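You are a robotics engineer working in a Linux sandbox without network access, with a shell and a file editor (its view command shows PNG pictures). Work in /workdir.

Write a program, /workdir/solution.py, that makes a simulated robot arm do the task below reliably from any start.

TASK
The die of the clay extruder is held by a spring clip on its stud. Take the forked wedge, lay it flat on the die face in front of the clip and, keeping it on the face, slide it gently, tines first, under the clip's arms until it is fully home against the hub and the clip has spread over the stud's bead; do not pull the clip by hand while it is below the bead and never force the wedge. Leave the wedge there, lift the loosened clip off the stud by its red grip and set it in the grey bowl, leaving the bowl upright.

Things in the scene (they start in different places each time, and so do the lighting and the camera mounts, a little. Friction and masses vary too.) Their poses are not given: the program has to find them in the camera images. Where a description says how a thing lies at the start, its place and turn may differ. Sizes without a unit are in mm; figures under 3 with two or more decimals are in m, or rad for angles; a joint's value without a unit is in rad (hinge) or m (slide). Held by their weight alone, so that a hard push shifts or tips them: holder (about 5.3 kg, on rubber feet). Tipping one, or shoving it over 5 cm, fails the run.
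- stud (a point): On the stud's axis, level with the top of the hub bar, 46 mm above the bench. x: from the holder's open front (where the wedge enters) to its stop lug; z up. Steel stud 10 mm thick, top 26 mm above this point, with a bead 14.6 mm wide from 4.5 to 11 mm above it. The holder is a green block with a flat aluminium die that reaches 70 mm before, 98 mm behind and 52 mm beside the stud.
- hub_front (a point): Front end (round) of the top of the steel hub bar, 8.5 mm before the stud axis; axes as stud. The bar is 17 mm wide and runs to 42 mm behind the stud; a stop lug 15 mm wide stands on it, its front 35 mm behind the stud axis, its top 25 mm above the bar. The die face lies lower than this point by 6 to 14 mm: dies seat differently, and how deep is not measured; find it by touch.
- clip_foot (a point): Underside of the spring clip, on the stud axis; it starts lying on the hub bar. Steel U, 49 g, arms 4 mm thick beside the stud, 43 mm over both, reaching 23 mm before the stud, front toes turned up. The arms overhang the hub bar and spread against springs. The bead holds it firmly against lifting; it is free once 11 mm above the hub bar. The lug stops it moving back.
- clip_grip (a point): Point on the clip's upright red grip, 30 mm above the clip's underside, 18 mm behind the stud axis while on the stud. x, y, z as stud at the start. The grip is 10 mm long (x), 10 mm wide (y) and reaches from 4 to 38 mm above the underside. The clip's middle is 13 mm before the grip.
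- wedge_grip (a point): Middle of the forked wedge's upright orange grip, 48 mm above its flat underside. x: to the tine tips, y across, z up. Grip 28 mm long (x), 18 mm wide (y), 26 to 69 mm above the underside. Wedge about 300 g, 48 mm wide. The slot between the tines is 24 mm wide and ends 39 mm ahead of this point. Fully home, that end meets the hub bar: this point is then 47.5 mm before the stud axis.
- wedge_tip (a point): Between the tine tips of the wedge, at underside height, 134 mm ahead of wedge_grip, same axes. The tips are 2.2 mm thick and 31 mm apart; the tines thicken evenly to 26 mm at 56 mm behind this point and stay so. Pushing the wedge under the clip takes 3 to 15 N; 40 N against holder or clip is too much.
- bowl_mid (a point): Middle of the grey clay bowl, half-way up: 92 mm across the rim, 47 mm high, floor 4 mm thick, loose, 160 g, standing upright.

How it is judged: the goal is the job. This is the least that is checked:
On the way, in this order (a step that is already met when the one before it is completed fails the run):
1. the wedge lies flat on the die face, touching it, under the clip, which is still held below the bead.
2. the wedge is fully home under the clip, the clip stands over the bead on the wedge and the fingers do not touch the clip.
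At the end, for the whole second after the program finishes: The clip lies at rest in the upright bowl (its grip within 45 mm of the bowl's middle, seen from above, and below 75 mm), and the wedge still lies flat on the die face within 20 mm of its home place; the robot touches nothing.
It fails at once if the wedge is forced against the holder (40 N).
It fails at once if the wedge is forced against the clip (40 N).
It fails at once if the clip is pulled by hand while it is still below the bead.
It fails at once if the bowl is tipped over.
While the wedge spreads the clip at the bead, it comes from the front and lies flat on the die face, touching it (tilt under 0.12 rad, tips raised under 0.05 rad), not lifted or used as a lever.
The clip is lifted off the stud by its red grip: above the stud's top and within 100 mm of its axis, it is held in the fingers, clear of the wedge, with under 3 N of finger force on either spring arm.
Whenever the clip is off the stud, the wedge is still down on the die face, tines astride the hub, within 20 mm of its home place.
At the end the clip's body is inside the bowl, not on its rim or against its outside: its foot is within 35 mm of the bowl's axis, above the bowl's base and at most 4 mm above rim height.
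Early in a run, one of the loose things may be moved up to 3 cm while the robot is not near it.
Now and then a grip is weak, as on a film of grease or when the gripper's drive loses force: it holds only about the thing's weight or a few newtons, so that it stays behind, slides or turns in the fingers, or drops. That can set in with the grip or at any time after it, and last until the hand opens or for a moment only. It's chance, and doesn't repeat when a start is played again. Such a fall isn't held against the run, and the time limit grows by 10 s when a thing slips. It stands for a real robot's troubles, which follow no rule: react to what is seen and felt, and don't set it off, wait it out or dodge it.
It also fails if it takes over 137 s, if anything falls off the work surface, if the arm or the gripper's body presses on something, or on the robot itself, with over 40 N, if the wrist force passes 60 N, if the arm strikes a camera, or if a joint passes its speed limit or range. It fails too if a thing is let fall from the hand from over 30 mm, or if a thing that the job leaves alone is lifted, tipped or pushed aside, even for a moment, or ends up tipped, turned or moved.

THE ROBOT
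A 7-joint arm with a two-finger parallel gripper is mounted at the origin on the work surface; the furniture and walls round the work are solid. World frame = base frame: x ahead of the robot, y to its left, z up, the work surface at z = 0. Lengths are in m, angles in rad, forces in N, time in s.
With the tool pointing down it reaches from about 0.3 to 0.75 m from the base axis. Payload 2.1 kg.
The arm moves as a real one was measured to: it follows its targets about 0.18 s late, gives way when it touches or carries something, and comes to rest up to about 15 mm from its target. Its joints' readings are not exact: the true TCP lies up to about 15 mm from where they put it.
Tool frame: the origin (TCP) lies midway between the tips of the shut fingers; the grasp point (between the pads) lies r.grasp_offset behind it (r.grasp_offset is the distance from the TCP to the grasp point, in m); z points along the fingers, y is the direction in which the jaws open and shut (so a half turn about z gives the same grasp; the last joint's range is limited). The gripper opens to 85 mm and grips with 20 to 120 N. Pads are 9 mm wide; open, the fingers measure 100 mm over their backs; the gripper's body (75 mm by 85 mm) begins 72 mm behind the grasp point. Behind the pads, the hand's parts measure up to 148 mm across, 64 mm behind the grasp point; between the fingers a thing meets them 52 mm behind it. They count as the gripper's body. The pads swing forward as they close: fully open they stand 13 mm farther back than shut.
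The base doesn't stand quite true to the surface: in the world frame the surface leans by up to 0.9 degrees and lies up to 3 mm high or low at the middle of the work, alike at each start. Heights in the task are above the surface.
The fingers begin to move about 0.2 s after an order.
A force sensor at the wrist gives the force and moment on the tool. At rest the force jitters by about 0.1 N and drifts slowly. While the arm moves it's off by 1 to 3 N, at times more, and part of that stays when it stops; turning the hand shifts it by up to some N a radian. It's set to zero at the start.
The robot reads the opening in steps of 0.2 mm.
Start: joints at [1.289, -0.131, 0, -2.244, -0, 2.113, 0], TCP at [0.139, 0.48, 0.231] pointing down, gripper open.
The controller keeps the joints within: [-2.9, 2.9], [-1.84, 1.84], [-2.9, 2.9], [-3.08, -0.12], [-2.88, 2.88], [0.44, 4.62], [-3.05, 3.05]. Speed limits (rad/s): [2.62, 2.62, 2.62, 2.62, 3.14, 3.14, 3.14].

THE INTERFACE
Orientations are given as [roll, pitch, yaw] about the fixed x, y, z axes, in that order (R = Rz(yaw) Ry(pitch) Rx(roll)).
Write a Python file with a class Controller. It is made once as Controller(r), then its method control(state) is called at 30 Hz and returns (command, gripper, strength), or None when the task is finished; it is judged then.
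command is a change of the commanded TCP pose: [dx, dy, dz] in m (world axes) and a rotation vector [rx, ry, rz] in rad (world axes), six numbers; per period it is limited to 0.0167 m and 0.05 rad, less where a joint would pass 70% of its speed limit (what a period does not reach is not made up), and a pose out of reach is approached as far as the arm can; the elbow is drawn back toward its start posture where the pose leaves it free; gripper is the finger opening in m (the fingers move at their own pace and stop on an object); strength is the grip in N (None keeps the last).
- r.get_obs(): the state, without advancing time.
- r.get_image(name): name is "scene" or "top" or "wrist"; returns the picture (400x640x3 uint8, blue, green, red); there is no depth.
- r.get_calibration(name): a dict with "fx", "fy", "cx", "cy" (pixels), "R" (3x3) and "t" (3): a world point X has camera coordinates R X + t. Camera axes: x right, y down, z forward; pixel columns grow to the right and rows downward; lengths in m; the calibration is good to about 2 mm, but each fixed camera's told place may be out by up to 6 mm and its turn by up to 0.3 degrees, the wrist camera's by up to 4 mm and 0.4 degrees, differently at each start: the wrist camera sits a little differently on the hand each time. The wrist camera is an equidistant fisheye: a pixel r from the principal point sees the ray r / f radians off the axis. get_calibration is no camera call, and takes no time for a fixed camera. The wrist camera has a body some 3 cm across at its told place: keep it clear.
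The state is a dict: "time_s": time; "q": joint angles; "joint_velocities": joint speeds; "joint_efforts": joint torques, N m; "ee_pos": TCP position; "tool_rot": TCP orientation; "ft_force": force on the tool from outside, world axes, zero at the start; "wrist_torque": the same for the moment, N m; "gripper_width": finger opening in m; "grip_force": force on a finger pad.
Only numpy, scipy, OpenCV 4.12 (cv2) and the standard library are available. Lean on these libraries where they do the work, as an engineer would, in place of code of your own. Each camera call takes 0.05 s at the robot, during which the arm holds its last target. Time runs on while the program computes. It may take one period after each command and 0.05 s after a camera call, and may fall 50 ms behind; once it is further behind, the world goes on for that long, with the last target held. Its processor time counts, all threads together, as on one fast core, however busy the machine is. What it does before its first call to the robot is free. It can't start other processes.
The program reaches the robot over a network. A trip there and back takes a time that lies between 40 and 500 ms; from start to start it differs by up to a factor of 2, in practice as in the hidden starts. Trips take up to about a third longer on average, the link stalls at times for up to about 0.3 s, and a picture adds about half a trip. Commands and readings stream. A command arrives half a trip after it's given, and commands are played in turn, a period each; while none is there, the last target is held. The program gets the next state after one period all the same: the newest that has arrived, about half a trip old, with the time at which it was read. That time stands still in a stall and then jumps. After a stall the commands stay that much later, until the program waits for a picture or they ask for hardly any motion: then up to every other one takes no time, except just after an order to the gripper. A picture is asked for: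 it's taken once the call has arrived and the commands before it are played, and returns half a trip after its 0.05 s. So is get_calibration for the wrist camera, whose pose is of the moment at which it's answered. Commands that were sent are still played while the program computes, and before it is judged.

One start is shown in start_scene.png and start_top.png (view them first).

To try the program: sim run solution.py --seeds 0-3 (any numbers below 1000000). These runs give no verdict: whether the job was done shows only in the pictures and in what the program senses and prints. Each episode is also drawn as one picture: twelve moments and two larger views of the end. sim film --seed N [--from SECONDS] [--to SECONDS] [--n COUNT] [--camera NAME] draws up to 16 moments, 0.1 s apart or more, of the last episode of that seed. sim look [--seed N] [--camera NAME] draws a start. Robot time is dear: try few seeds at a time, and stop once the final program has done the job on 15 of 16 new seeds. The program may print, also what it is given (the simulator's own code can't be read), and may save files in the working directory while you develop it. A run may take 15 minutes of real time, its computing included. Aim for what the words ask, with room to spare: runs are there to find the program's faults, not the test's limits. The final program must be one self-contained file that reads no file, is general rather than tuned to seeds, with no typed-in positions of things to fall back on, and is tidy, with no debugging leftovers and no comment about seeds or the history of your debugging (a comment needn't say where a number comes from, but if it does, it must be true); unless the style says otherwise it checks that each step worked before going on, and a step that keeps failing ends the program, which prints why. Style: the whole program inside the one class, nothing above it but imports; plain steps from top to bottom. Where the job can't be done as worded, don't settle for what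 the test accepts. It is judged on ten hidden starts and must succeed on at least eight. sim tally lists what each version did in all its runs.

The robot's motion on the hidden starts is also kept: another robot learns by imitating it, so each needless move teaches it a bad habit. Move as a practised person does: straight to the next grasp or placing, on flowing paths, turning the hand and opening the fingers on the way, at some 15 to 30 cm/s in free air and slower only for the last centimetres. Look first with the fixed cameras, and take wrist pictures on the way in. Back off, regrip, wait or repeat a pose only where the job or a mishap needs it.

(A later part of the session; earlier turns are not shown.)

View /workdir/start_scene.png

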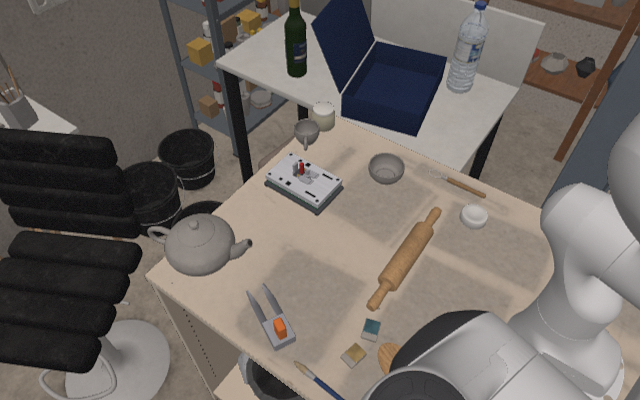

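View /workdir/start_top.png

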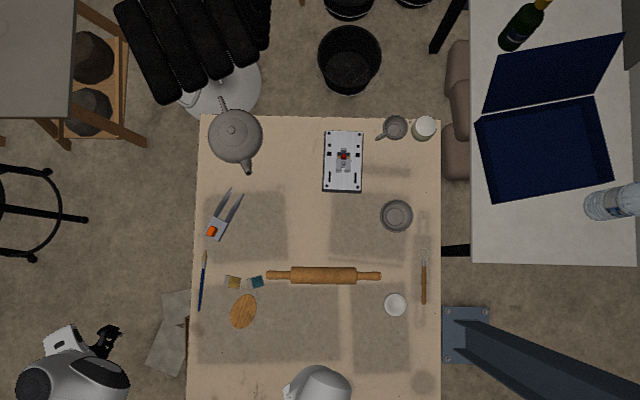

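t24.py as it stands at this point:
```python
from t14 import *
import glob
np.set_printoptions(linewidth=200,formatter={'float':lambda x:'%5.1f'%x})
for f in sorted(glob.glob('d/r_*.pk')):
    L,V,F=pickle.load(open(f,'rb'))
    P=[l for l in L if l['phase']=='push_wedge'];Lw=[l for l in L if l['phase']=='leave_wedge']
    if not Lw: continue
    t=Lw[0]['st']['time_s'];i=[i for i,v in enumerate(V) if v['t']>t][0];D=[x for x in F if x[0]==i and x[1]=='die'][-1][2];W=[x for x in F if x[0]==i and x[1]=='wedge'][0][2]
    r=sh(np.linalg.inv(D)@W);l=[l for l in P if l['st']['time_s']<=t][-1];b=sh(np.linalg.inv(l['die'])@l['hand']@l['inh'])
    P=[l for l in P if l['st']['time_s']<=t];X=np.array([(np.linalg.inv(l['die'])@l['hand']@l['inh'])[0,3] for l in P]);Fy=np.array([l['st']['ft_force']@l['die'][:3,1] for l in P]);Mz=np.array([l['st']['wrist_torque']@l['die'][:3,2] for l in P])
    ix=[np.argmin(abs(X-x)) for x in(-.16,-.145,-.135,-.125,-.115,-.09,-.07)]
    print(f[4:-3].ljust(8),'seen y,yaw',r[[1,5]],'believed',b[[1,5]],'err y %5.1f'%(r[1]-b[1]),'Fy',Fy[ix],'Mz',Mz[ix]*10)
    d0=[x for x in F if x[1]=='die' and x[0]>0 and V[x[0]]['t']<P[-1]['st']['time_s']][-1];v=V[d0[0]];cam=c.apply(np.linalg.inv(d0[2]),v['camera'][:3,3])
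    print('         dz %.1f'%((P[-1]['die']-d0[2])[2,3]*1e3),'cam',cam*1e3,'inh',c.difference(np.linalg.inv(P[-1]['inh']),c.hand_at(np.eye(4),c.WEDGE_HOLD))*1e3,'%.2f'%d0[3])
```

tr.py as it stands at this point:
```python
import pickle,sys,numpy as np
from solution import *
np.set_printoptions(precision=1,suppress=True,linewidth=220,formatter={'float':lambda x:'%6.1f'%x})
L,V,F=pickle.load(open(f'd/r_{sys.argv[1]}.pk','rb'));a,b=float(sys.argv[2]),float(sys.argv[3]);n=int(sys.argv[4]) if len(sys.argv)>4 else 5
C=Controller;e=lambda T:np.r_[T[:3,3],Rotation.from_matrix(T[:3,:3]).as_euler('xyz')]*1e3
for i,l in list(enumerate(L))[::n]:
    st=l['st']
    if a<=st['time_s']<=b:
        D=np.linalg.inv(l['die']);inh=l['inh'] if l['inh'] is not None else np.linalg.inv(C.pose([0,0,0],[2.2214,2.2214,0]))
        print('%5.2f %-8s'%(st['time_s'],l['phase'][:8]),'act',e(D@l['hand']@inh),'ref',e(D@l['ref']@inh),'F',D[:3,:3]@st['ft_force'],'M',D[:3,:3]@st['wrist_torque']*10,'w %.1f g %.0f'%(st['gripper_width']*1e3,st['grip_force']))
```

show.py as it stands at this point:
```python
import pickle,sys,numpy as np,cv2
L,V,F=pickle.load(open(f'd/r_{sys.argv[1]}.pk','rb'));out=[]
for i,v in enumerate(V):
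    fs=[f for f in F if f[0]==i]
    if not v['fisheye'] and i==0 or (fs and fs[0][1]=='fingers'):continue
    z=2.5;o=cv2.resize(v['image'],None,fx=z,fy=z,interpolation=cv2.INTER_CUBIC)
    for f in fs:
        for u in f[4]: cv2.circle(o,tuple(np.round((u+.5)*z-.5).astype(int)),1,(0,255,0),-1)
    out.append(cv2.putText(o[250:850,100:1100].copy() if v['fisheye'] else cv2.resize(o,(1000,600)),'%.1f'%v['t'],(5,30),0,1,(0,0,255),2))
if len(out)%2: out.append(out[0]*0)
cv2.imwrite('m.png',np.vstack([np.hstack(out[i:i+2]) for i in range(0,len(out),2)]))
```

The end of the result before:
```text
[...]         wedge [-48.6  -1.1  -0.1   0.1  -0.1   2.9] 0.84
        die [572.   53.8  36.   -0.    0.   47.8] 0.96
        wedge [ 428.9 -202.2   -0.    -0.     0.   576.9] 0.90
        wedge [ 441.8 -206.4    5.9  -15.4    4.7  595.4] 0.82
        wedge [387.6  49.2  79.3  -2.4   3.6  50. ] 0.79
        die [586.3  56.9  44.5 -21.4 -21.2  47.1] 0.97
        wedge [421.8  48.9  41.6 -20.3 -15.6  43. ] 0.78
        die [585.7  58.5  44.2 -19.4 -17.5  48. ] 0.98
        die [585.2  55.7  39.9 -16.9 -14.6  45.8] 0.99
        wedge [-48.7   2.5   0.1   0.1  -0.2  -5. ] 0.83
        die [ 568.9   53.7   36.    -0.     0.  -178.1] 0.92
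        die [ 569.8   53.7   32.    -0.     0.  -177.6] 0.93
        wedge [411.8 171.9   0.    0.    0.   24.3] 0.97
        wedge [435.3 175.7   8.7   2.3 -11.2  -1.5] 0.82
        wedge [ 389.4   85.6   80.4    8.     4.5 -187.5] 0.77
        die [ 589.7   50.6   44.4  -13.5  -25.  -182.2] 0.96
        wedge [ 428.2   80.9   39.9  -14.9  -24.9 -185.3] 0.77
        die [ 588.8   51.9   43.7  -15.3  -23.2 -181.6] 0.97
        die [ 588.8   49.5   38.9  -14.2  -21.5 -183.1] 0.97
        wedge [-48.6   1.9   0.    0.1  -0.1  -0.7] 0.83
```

```bash
cd /workdir && python3 t24.py | sed 's/Fy.*//' | paste - - | grep -E "551_-62|572_54|569_54|549_-90"; python3 tr.py 572_54 8 17.5 4 | cut -c1-175;
```

```bash
cd /workdir && python3 tr.py 551_-62 9 17.5 4 | cut -c1-175; python3 show.py 572_54
```

View /workdir/m.png

```text
549_-90  seen y,yaw [ -0.0  -1.9] believed [ -0.5  -0.9] err y   0.4 	         dz 0.0 cam [-147.9 -82.2 212.2] inh [ -0.3   1.7  -1.7   9.1  -2.2  -9.0] 0.95
551_-62  seen y,yaw [ -1.1   2.9] believed [ -0.9   0.2] err y  -0.3 	         dz -0.6 cam [-151.6 -78.8 211.1] inh [ -0.2   0.2  -1.5   6.6  -3.3  -5.8] 0.97
569_54   seen y,yaw [  1.9  -0.7] believed [  0.2   1.8] err y   1.7 	         dz 0.2 cam [-147.5 -76.6 218.0] inh [ -0.3   0.8   2.0  -3.8  -0.4  -5.3] 0.97
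572_54   seen y,yaw [  2.5  -5.0] believed [  0.9  -6.4] err y   1.6 	         dz -0.0 cam [-146.9 -75.7 210.0] inh [ -0.4  -0.5  -2.2  -0.5  -6.3  -6.9] 0.98
 8.03 lay_wedg act [-138.4 -245.5   14.0   -2.5  -10.4  543.6] ref [-154.5 -174.8   41.9   -0.1    0.0  378.3] F [   1.1   -2.0   -2.9] M [  -3.0   -0.6   -0.1] w 25.4 g 80
 8.18 lay_wedg act [-140.6 -231.3   40.4    6.8  -14.2  513.7] ref [-159.8 -143.5   41.9   -0.1    0.0  310.5] F [  -0.0   -3.2   -0.3] M [  -4.1    0.3   -0.2] w 25.4 g 80
 8.32 lay_wedg act [-144.8 -201.6   46.1   10.9  -10.2  454.6] ref [-165.1 -112.2   41.9   -0.1    0.0  242.7] F [  -0.2   -1.2   -3.0] M [  -2.3   -0.1   -0.1] w 25.4 g 80
 8.43 lay_wedg act [-151.5 -172.9   43.6   14.2   -1.4  396.9] ref [-170.4  -80.8   41.9   -0.1    0.0  175.0] F [   0.2    0.5   -3.4] M [  -1.5    0.4    0.0] w 25.4 g 80
 8.58 lay_wedg act [-159.0 -137.7   42.1   12.6    3.8  321.2] ref [-175.6  -49.6   41.9   -0.1    0.0  107.2] F [   0.7   -0.3   -3.4] M [  -1.4    0.4   -0.1] w 25.4 g 80
 8.72 lay_wedg act [-165.2 -108.2   42.4    5.4    7.1  255.7] ref [-180.5  -21.0   41.9   -0.0    0.0   45.4] F [  -0.4   -0.6   -1.7] M [  -1.2    0.3   -0.1] w 25.4 g 80
 8.84 lay_wedg act [-170.9  -81.6   42.9   -5.3    9.6  196.1] ref [-183.3   -4.1   41.9   -0.0   -0.0    8.9] F [  -0.0   -0.5   -3.5] M [  -1.0    0.4   -0.1] w 25.4 g 80
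 8.98 lay_wedg act [-175.7  -48.4   43.2   -6.4    4.1  121.6] ref [-184.0   -0.1   41.9    0.0   -0.0    0.2] F [   0.5    0.0   -2.2] M [  -0.5    0.3   -0.1] w 25.4 g 80
 9.12 lay_wedg act [-180.1  -17.9   42.9   -2.1   -0.5   56.2] ref [-184.0   -0.0   41.9    0.0   -0.0   -0.0] F [   0.2    1.1   -3.2] M [   1.1    0.7   -0.0] w 25.4 g 80
 9.86 lay_wedg act [-198.1    0.8   39.0   19.0   24.8    3.5] ref [-197.7    0.8   38.8   18.9   24.5    3.4] F [   0.1   -0.0   -3.1] M [  -0.7    0.4    0.0] w 25.4 g 80
 9.99 lay_wedg act [-198.1    0.7   39.0   19.1   24.7    3.4] ref [-193.7    0.6   36.3   16.5   22.2    3.0] F [   0.1    0.0   -3.1] M [  -0.6    0.4    0.1] w 25.4 g 80
10.12 lay_wedg act [-198.1    0.7   39.0   19.0   24.7    3.4] ref [-183.0    0.2   29.8   10.5   15.8    1.8] F [   0.2    0.0   -3.2] M [  -0.6    0.4    0.0] w 25.4 g 80
10.24 lay_wedg act [-198.1    0.8   38.9   19.1   24.8    2.6] ref [-171.1   -0.1   21.1    3.7    8.8    0.6] F [   0.0   -0.1   -3.0] M [  -0.6    0.5    0.0] w 25.4 g 80
10.37 lay_wedg act [-196.1    0.7   37.5   18.2   22.5    0.6] ref [-165.6   -0.2   13.0    0.5    5.5    0.1] F [  -1.0   -0.2   -2.8] M [  -0.7    1.5    0.1] w 25.4 g 80
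10.52 lay_wedg act [-185.6    0.2   31.2   10.4   15.7   -0.5] ref [-164.9   -0.1    6.4    0.0    5.0    0.0] F [  -0.4   -0.4   -2.9] M [  -0.4    1.0   -0.1] w 25.4 g 80
10.62 lay_wedg act [-175.2   -0.4   24.1    1.5   11.0   -1.0] ref [-165.0   -0.0    2.1    0.0    5.0    0.0] F [   0.9   -0.1   -2.9] M [  -0.3   -0.1   -0.1] w 25.4 g 80
10.78 lay_wedg act [-167.2    0.2   13.5   -2.5    8.2   -2.4] ref [-165.0    0.0    0.1    0.0    5.0    0.0] F [   0.8    0.4   -3.2] M [  -0.1   -0.0   -0.1] w 25.4 g 80
10.93 lay_wedg act [-166.1    0.4    6.5   -2.5    7.5   -3.3] ref [-165.0    0.0   -0.3    0.0    5.0    0.0] F [   0.0   -0.3   -3.1] M [  -0.1    0.7   -0.0] w 25.4 g 80
11.05 lay_wedg act [-165.9    0.0    2.5   -2.7    6.7   -4.0] ref [-165.0    0.0   -0.3    0.0    5.0    0.0] F [   0.0    0.1   -3.2] M [  -0.0    0.9   -0.0] w 25.4 g 80
11.19 lay_wedg act [-164.8   -0.5    0.6   -2.8    3.4   -4.5] ref [-165.0    0.0   -0.3    0.0    5.0    0.0] F [   0.3    0.0   -2.7] M [   0.2    0.1    0.1] w 25.4 g 80
11.97 push_wed act [-164.1   -1.7    0.3   -0.9    2.0   -5.0] ref [-162.8    0.0    0.7    0.0    5.0   -0.0] F [  -0.1   -0.2    0.1] M [  -0.0   -1.8   -0.2] w 25.4 g 81
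12.07 push_wed act [-164.1   -1.7    0.3   -0.9    2.0   -5.0] ref [-159.3    0.0    0.7    0.0    5.0   -0.0] F [  -0.1   -0.1    0.0] M [  -0.0   -1.8   -0.2] w 25.4 g 81
12.24 push_wed act [-164.2   -1.7    0.2   -0.9    2.2   -5.0] ref [-154.3    0.0    0.7    0.0    5.0   -0.0] F [  -0.5   -0.7    1.0] M [  -0.7   -1.6   -0.3] w 25.4 g 81
12.38 push_wed act [-163.8   -1.3    0.1   -0.6    2.9   -4.3] ref [-149.3    0.0    0.7    0.0    5.0   -0.0] F [  -0.9   -0.5    2.1] M [  -0.5   -1.6   -0.2] w 25.4 g 81
12.52 push_wed act [-161.0   -0.2    0.4    0.1    5.5   -2.9] ref [-145.8    0.0    0.7    0.0    5.0   -0.0] F [  -1.0   -0.3    1.5] M [   0.1   -1.1   -0.2] w 25.4 g 81
12.62 push_wed act [-157.6    0.7    0.5    1.1    7.0   -2.2] ref [-142.4    0.0    0.7    0.0    5.0   -0.0] F [  -1.2   -0.2    1.7] M [   0.4   -1.3   -0.1] w 25.4 g 81
12.78 push_wed act [-151.4    1.5    0.5    2.1    8.0   -1.4] ref [-136.2    0.0    0.7    0.0    5.0   -0.0] F [  -0.4   -0.5    1.4] M [   0.5   -1.1   -0.1] w 25.4 g 81
12.92 push_wed act [-146.7    1.8    0.5    2.5    8.2   -0.7] ref [-131.5    0.0    0.7    0.0    5.0   -0.0] F [  -0.4   -0.6    1.5] M [   0.5   -0.9    0.0] w 25.4 g 81
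13.04 push_wed act [-142.5    1.9    0.4    2.6    8.2   -0.2] ref [-127.3    0.0    0.7    0.0    5.0   -0.0] F [  -0.7   -0.1    1.2] M [   0.6   -0.7    0.1] w 25.4 g 81
13.18 push_wed act [-137.5    1.9    0.4    2.5    8.3    0.7] ref [-122.3    0.0    0.7    0.0    5.0   -0.0] F [  -0.8   -0.1    1.7] M [   0.8   -0.6    0.0] w 25.4 g 81
13.31 push_wed act [-132.8    1.8    0.3    2.3    8.3    1.0] ref [-117.6    0.0    0.7    0.0    5.0   -0.0] F [  -0.6   -0.4    1.4] M [   0.8   -0.6    0.1] w 25.4 g 81
13.44 push_wed act [-128.3    1.6    0.3    2.0    9.2    1.2] ref [-113.1    0.0    0.7    0.0    5.0   -0.0] F [  -1.9    0.1    1.9] M [   1.2    1.7    0.1] w 25.4 g 81
13.57 push_wed act [-124.5    1.3    0.4    1.6   10.8    1.1] ref [-109.3    0.0    0.7    0.0    5.0   -0.0] F [  -3.4   -0.2    3.0] M [   1.6    4.8   -0.1] w 25.4 g 81
13.71 push_wed act [-122.2    1.0    0.6    1.1   14.3    0.9] ref [-107.0    0.0    0.7    0.0    5.0   -0.0] F [  -5.0   -0.3    3.2] M [   1.8    8.1    0.2] w 25.4 g 81
13.85 push_wed act [-119.7    0.8    0.9    0.6   17.2    0.8] ref [-104.5   -0.0    0.7    0.0    5.0   -0.0] F [  -5.8   -0.4    3.9] M [   1.9   10.3    0.1] w 25.4 g 81
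13.97 push_wed act [-117.4    0.5    0.9    0.3   18.4    0.5] ref [-102.2    0.0    0.7    0.0    5.0   -0.0] F [  -6.6   -0.1    3.7] M [   2.0   12.2    0.2] w 25.4 g 81
14.07 push_wed act [-115.5    0.4    0.9    0.3   19.3   -0.0] ref [-100.3    0.0    0.7    0.0    5.0   -0.0] F [  -8.2   -0.5    4.4] M [   2.5   16.1    0.3] w 25.4 g 81
14.24 push_wed act [-114.2    0.3    1.2    0.1   21.5   -0.5] ref [ -99.0    0.0    0.7    0.0    5.0   -0.0] F [ -10.5   -0.6    4.6] M [   2.8   21.6    0.3] w 25.4 g 81
14.38 push_wed act [-107.0    0.1    1.4   -0.3   16.3    0.2] ref [ -91.8    0.0    0.7    0.0    5.0   -0.0] F [  -1.8   -0.3   -2.1] M [   0.5    3.0    0.1] w 25.4 g 80
14.50 push_wed act [ -98.1   -0.1    0.4    0.4   10.1   -0.9] ref [ -82.9   -0.0    0.7    0.0    5.0   -0.0] F [   0.0   -0.0   -2.1] M [  -0.0   -0.5    0.0] w 25.4 g 80
14.65 push_wed act [ -88.8   -0.3   -0.2    1.4    3.1   -2.5] ref [ -73.6    0.0    0.7    0.0    5.0   -0.0] F [  -0.5   -0.4   -1.4] M [   0.3    1.6   -0.1] w 25.4 g 81
14.77 push_wed act [ -83.8   -0.1   -0.3    1.9    0.2   -3.1] ref [ -68.6    0.0    0.7    0.0    5.0   -0.0] F [  -1.2   -0.6   -0.8] M [   0.2    3.1    0.0] w 25.4 g 81
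14.89 push_wed act [ -77.1    0.3   -0.5    2.5   -3.0   -3.6] ref [ -61.9   -0.0    0.7    0.0    5.0   -0.0] F [  -1.1   -0.3    0.8] M [   0.6    4.2    0.1] w 25.4 g 81
15.05 push_wed act [ -69.5    0.6   -0.5    2.6   -0.6   -4.3] ref [ -54.3   -0.0    0.7    0.0    5.0   -0.0] F [  -0.8   -0.4    1.2] M [   0.9    4.6    0.2] w 25.4 g 81
15.16 push_wed act [ -65.1    0.7   -0.6    2.5    1.1   -4.7] ref [ -54.7    0.0    0.7    0.0    5.0   -0.0] F [  -0.6   -0.1    1.5] M [   0.9    4.8    0.2] w 25.4 g 81
15.27 push_wed act [ -61.2    0.8   -0.6    2.5    1.8   -5.2] ref [ -52.4    0.0    0.7    0.0    5.0   -0.0] F [  -1.0   -0.4    1.3] M [   0.7    4.9    0.2] w 25.4 g 81
15.44 push_wed act [ -54.2    1.0   -0.7    2.7    1.7   -5.8] ref [ -45.4    0.0    0.7    0.0    5.0   -0.0] F [  -0.8   -0.0    0.9] M [   0.8    4.3    0.2] w 25.4 g 81
15.57 push_wed act [ -49.9    1.1   -0.7    2.6    2.2   -6.3] ref [ -41.1   -0.0    0.7    0.0    5.0   -0.0] F [  -0.7   -0.3    1.3] M [   1.0    4.1    0.1] w 25.4 g 81
15.68 push_wed act [ -48.4    1.1   -0.8    2.5    3.4   -6.6] ref [ -39.6    0.0    0.7    0.0    5.0   -0.0] F [  -1.3   -0.3    2.3] M [   1.0    5.4    0.1] w 25.4 g 81
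15.84 push_wed act [ -48.4    1.0   -0.7    2.0    6.6   -6.5] ref [ -39.6    0.0    0.7    0.0    5.0   -0.0] F [  -3.4   -0.2    1.8] M [   1.0    8.1    0.1] w 25.4 g 81
15.98 push_wed act [ -48.3    0.9   -0.5    1.3   11.0   -6.4] ref [ -39.5    0.0    0.7    0.0    5.0   -0.0] F [  -6.5   -0.4    3.2] M [   1.0   13.0    0.1] w 25.4 g 81
16.12 relax    act [ -48.3    0.9    0.0    0.5   16.3   -6.4] ref [ -48.3    0.9   -0.5    1.3   11.4   -6.4] F [  -7.1   -0.4    3.4] M [   1.1   14.5    0.1] w 25.4 g 81
16.23 leave_we act [ -48.3    0.8    0.4   -0.0   19.4   -6.3] ref [ -48.3    0.9   -0.5    1.3   11.4   -6.4] F [  -7.6   -0.5    3.8] M [   1.4   16.5   -0.1] w 25.4 g 81
16.38 leave_we act [ -48.2    0.7    0.9   -0.7   22.9   -5.7] ref [ -48.3    0.9   -0.5    1.3   11.4   -6.4] F [  -9.0   -0.0    4.1] M [   1.6   20.3   -0.2] w 25.4 g 81
16.49 leave_we act [ -48.1    0.6    1.1   -1.0   24.0   -5.2] ref [ -48.3    0.9   -0.5    1.3   11.4   -6.4] F [ -10.0   -0.3    4.2] M [   1.6   23.0   -0.2] w 25.4 g 81
16.62 leave_we act [ -48.2    0.6    1.0   -1.1   24.4   -4.2] ref [ -48.3    0.9   -0.1    1.3   11.5   -6.4] F [  -8.6   -0.5    3.8] M [   0.9   19.4   -0.7] w 25.4 g 81
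16.76 leave_we act [ -48.6    0.6    0.9   -1.2   24.9   -4.0] ref [ -48.2    0.8    4.6    1.0   12.6   -6.2] F [  -4.6   -0.3    2.8] M [   0.5    6.8   -0.5] w 25.4 g 81
16.92 leave_we act [ -48.5    0.7    0.8   -1.5   24.2   -3.8] ref [ -47.9    0.5   17.2    0.5   15.8   -5.7] F [  -0.5   -0.3   -0.0] M [  -0.2    0.1   -0.1] w 32.6 g 0
17.04 leave_we act [ -47.5    0.7    1.0   -1.4   21.1   -3.7] ref [ -47.2    0.1   33.6   -0.2   19.7   -4.9] F [  -0.0   -0.2   -0.1] M [  -0.1   -0.0   -0.1] w 40.1 g 0
17.18 leave_we act [ -47.3    0.7    1.2   -1.5   20.4   -3.7] ref [ -42.0   -0.3   45.7   -0.7   21.5   -3.6] F [  -0.1   -0.2   -0.2] M [  -0.2    0.0    0.1] w 40.1 g 0
17.31 leave_we act [ -46.0    0.7    4.7   -1.4   15.7   -3.8] ref [ -29.2   -0.5   49.5   -0.6   19.2   -1.2] F [   0.4    0.0   -0.9] M [  -0.1   -0.2   -0.0] w 40.1 g 0
17.42 leave_we act [ -46.2    0.1   13.7   -2.4   14.2   -4.3] ref [ -12.1   -0.5   48.7   -0.2   14.8    1.7] F [   0.1    0.1   -1.0] M [  -0.2    0.1    0.0] w 40.1 g 0
```

```text
 9.03 lay_wedg act [-156.8 -123.8   37.9   11.2   -5.5  -26.3] ref [-183.5   -2.8   42.4   -0.0   -0.0   -0.5] F [  -0.2   -2.2   -0.8] M [  -3.6    0.6   -0.1] w 25.2 g 80
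 9.18 lay_wedg act [-159.4  -90.6   48.4   12.9   -6.4  -17.3] ref [-184.0   -0.0   42.4   -0.0   -0.0   -0.0] F [   0.5   -0.8   -2.6] M [  -2.2   -0.3   -0.2] w 25.2 g 80
 9.31 lay_wedg act [-167.8  -56.2   46.3   14.1    3.0   -8.6] ref [-184.0    0.0   42.4   -0.0   -0.0    0.0] F [  -0.0    0.6   -4.2] M [  -0.8    0.7   -0.1] w 25.2 g 80
10.33 lay_wedg act [-193.3    1.1   38.1   18.9   18.5   14.4] ref [-192.5    1.0   37.6   18.5   18.2   13.9] F [   0.1   -0.1   -2.7] M [  -0.8    0.5   -0.1] w 25.2 g 80
10.44 lay_wedg act [-193.3    1.0   38.1   18.9   18.5   14.3] ref [-187.0    0.7   33.9   14.8   15.6   11.2] F [   0.0    0.0   -2.6] M [  -0.7    0.4   -0.0] w 25.2 g 80
10.58 lay_wedg act [-193.2    1.0   38.2   18.9   18.4   14.3] ref [-176.1    0.1   26.0    7.5   10.4    5.7] F [   0.1   -0.0   -2.5] M [  -0.7    0.4    0.1] w 25.2 g 80
10.73 lay_wedg act [-193.2    1.0   38.1   18.9   18.5   14.4] ref [-167.4   -0.3   17.0    1.8    6.3    1.3] F [  -0.1   -0.1   -2.5] M [  -0.6    0.3   -0.1] w 25.2 g 80
10.85 lay_wedg act [-193.1    1.0   38.1   18.9   18.3   14.4] ref [-165.0   -0.2    9.5    0.1    5.0    0.1] F [  -0.1   -0.1   -2.4] M [  -0.6    0.7    0.0] w 25.2 g 80
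10.97 lay_wedg act [-190.9    0.5   37.0   17.4   14.6   11.4] ref [-164.9   -0.1    4.0    0.0    5.0   -0.0] F [  -0.4   -0.1   -2.0] M [  -0.6    1.3    0.0] w 25.2 g 80
11.13 lay_wedg act [-179.1    0.2   29.7    9.6    8.5    3.2] ref [-165.0   -0.0    0.9    0.0    5.0   -0.0] F [  -0.4   -0.2   -2.3] M [  -0.6    0.7   -0.1] w 25.2 g 80
11.25 lay_wedg act [-169.8    0.6   21.6    2.4    6.6   -0.6] ref [-165.0    0.0   -0.2    0.0    5.0   -0.0] F [   0.5    0.1   -2.7] M [  -0.5   -0.3    0.0] w 25.2 g 80
11.37 lay_wedg act [-165.9    1.1   13.7    1.2    5.5   -4.9] ref [-165.0    0.0   -0.3    0.0    5.0   -0.0] F [  -0.4    0.1   -3.3] M [   0.1    1.2    0.0] w 25.2 g 80
11.53 lay_wedg act [-164.7    1.2    6.1    1.2    3.8   -5.1] ref [-165.0    0.0   -0.3    0.0    5.0   -0.0] F [  -0.4    0.2   -2.8] M [  -0.5    0.7   -0.0] w 25.2 g 80
12.47 push_wed act [-165.3   -1.6    0.5    5.0    3.8   -8.0] ref [-164.9   -0.0    0.7   -0.0    5.0   -0.0] F [   0.1   -0.3    0.3] M [  -0.8   -2.0   -0.5] w 25.2 g 80
12.64 push_wed act [-165.3   -1.6    0.5    5.0    3.8   -8.0] ref [-162.5   -0.0    0.7   -0.0    5.0   -0.0] F [   0.1   -0.3    0.2] M [  -0.8   -2.0   -0.4] w 25.2 g 80
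12.72 push_wed act [-165.3   -1.6    0.5    5.0    3.8   -8.0] ref [-158.0   -0.0    0.7   -0.0    5.0   -0.0] F [  -0.0   -0.2    0.3] M [  -0.9   -2.0   -0.3] w 25.2 g 80
12.88 push_wed act [-165.3   -1.6    0.5    5.1    3.8   -8.0] ref [-152.9   -0.0    0.7   -0.0    5.0   -0.0] F [   0.2   -0.5    0.2] M [  -0.8   -2.0   -0.4] w 25.2 g 80
13.02 push_wed act [-165.3   -1.6    0.5    5.1    3.9   -8.0] ref [-150.1   -0.0    0.7   -0.0    5.0   -0.0] F [  -0.3   -0.5    1.1] M [  -1.3   -1.8   -0.3] w 25.2 g 80
13.15 push_wed act [-165.4   -1.4    0.3    5.1    4.2   -7.6] ref [-150.2   -0.0    0.7   -0.0    5.0   -0.0] F [  -0.3   -0.7    1.8] M [  -2.1   -2.4   -0.8] w 25.2 g 80
13.25 push_wed act [-164.8   -1.0    0.4    4.8    4.1   -6.6] ref [-149.6   -0.0    0.7   -0.0    5.0   -0.0] F [  -1.1   -0.9    2.0] M [  -1.3   -0.7   -0.4] w 25.2 g 80
13.43 push_wed act [-160.5    1.0    0.5    3.7    5.0   -5.5] ref [-145.3   -0.0    0.7   -0.0    5.0   -0.0] F [  -1.5    0.2    1.8] M [  -0.1   -0.4   -0.1] w 25.2 g 80
13.57 push_wed act [-155.2    2.0    0.6    3.2    6.4   -4.2] ref [-140.0   -0.0    0.7   -0.0    5.0   -0.0] F [  -1.1    0.0    2.1] M [   0.2   -0.2    0.1] w 25.2 g 80
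13.70 push_wed act [-150.9    2.4    0.7    3.0    7.0   -3.2] ref [-135.7   -0.0    0.7   -0.0    5.0   -0.0] F [  -1.0   -0.2    1.9] M [   0.3   -0.3    0.1] w 25.2 g 80
13.84 push_wed act [-146.3    2.6    0.7    2.9    7.2   -2.3] ref [-131.1   -0.0    0.7   -0.0    5.0   -0.0] F [  -1.4   -0.0    2.2] M [   0.3   -0.0    0.1] w 25.2 g 80
13.95 push_wed act [-142.6    2.9    0.7    2.8    7.1   -1.8] ref [-127.4   -0.0    0.7   -0.0    5.0   -0.0] F [  -0.8   -0.7    1.9] M [   0.2    0.1    0.1] w 25.2 g 80
14.09 push_wed act [-137.2    3.4    0.7    2.7    6.8   -0.9] ref [-122.0   -0.0    0.7   -0.0    5.0   -0.0] F [  -0.6   -0.1    1.7] M [   0.2    0.2    0.1] w 25.2 g 80
14.21 push_wed act [-132.5    3.8    0.7    2.7    6.5   -0.1] ref [-117.3   -0.0    0.7   -0.0    5.0   -0.0] F [  -0.5    0.1    1.4] M [   0.4    0.4    0.1] w 25.2 g 80
14.35 push_wed act [-128.0    3.8    0.8    3.2    8.5    0.2] ref [-112.8   -0.0    0.7   -0.0    5.0   -0.0] F [  -2.4   -0.5    2.2] M [   0.9    3.8    0.2] w 25.2 g 80
14.51 push_wed act [-124.2    3.4    0.8    3.8   11.3    0.3] ref [-109.0   -0.0    0.7   -0.0    5.0   -0.0] F [  -4.4   -0.3    3.5] M [   1.4    7.3    0.3] w 25.2 g 81
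14.57 push_wed act [-123.2    3.3    0.9    4.3   13.5    0.2] ref [-108.0   -0.0    0.7   -0.0    5.0   -0.0] F [  -5.5   -0.3    4.7] M [   1.8   10.0    0.6] w 25.2 g 81
14.76 push_wed act [-121.1    2.9    1.6    5.6   20.0    0.2] ref [-105.9   -0.0    0.7   -0.0    5.0   -0.0] F [  -7.5   -0.3    4.4] M [   2.0   14.5    0.5] w 25.2 g 81
14.89 push_wed act [-118.9    2.6    1.9    6.3   24.0    0.2] ref [-103.7   -0.0    0.7   -0.0    5.0   -0.0] F [  -8.9   -0.3    5.6] M [   2.5   17.3    0.9] w 25.2 g 81
15.03 push_wed act [-116.5    2.0    2.2    6.1   27.1    0.8] ref [-101.3   -0.0    0.7   -0.0    5.0   -0.0] F [ -10.4   -0.3    6.3] M [   3.0   21.2    1.2] w 25.2 g 81
15.17 push_wed act [-115.2    1.5    2.5    6.0   31.2    1.6] ref [-101.6   -0.0    0.7   -0.0    5.0   -0.0] F [ -12.9    0.1    7.6] M [   4.0   27.5    1.7] w 25.2 g 82
15.27 push_wed act [-114.9    1.4    2.9    5.9   33.7    2.3] ref [-106.1   -0.0    0.7   -0.0    5.0   -0.0] F [ -14.0    0.3    7.7] M [   4.2   30.3    1.8] w 25.2 g 82
15.43 push_wed act [-109.0    0.9    3.9    4.1   27.6    2.2] ref [ -97.0   -0.0    0.7   -0.0    5.0   -0.0] F [  -0.9   -0.6   -2.8] M [  -0.7    3.3   -0.0] w 25.2 g 80
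15.54 push_wed act [ -96.1    1.1    2.2    1.7   14.5    2.1] ref [ -80.9   -0.0    0.7   -0.0    5.0   -0.0] F [  -0.1   -0.3   -2.1] M [  -0.2    0.1    0.1] w 25.2 g 80
15.70 push_wed act [ -82.0    0.9    0.4   -0.3    1.4    2.5] ref [ -66.8   -0.0    0.7   -0.0    5.0   -0.0] F [  -0.3   -0.2   -1.6] M [  -0.1    2.8    0.1] w 25.2 g 80
15.81 push_wed act [ -77.6    0.5    0.3   -0.8   -1.4    2.2] ref [ -62.4   -0.0    0.7   -0.0    5.0   -0.0] F [  -0.8   -0.1   -1.3] M [   0.3    3.2    0.1] w 25.2 g 80
15.95 push_wed act [ -74.8    0.0    0.3   -1.8   -7.3    1.9] ref [ -59.6   -0.0    0.7   -0.0    5.0   -0.0] F [  -0.9    0.0   -2.3] M [   0.2    3.3    0.0] w 25.2 g 80
16.09 push_wed act [ -71.6   -0.3    0.4   -2.8  -12.7    1.5] ref [ -56.4   -0.0    0.7   -0.0    5.0   -0.0] F [  -1.8   -0.1   -1.6] M [   0.2    4.6    0.2] w 25.2 g 80
16.21 push_wed act [ -64.1   -0.4    0.3   -3.8  -15.3    1.4] ref [ -53.7   -0.0    0.7   -0.0    5.0   -0.0] F [  -1.5   -0.5    1.6] M [   0.7    5.6    0.3] w 25.2 g 80
16.34 push_wed act [ -56.4   -0.4    0.3   -3.6  -12.3    1.3] ref [ -47.6   -0.0    0.7   -0.0    5.0   -0.0] F [  -0.8   -0.1    1.4] M [   0.9    5.3    0.3] w 25.2 g 80
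16.46 push_wed act [ -51.0   -0.5    0.2   -3.4  -10.7    1.2] ref [ -42.2   -0.0    0.7   -0.0    5.0   -0.0] F [  -0.9    0.5    2.0] M [   1.0    5.4    0.3] w 25.2 g 80
16.63 push_wed act [ -47.6   -0.7    0.1   -2.6   -4.0    0.6] ref [ -38.8   -0.0    0.7   -0.0    5.0   -0.0] F [  -3.3   -0.0    2.5] M [   1.2   12.0    0.1] w 25.2 g 80
16.75 push_wed act [ -47.5   -0.8    0.1   -1.7    4.0    0.2] ref [ -38.7   -0.0    0.7   -0.0    5.0   -0.0] F [  -6.0    0.3    3.9] M [   1.3   17.2    0.6] w 25.2 g 81
16.89 relax    act [ -47.7   -0.9    0.4   -0.6   11.2    0.1] ref [ -47.7   -0.9    0.3   -0.8   10.4    0.1] F [  -7.6   -0.2    3.8] M [   1.3   17.4    0.7] w 25.2 g 81
17.03 relax    act [ -47.7   -1.0    0.8    0.1   16.2    0.1] ref [ -47.7   -0.9    0.3   -0.8   10.4    0.1] F [ -10.1   -0.1    5.2] M [   2.0   22.3    1.0] w 25.2 g 81
17.18 leave_we act [ -47.6   -1.2    1.7    1.4   24.4    0.0] ref [ -47.7   -0.9    0.3   -0.8   10.4    0.1] F [ -11.1    0.3    6.0] M [   2.4   25.5    1.2] w 25.2 g 81
17.28 leave_we act [ -47.6   -1.3    2.3    2.2   29.6    0.0] ref [ -47.7   -0.9    0.3   -0.8   10.4    0.1] F [ -12.2   -0.1    6.4] M [   2.5   28.1    1.3] w 25.2 g 81
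17.44 leave_we act [ -47.5   -1.4    2.7    2.7   32.8    0.1] ref [ -47.7   -0.9    0.3   -0.8   10.5    0.1] F [ -13.5   -0.2    6.4] M [   2.3   31.6    1.4] w 25.2 g 81
```

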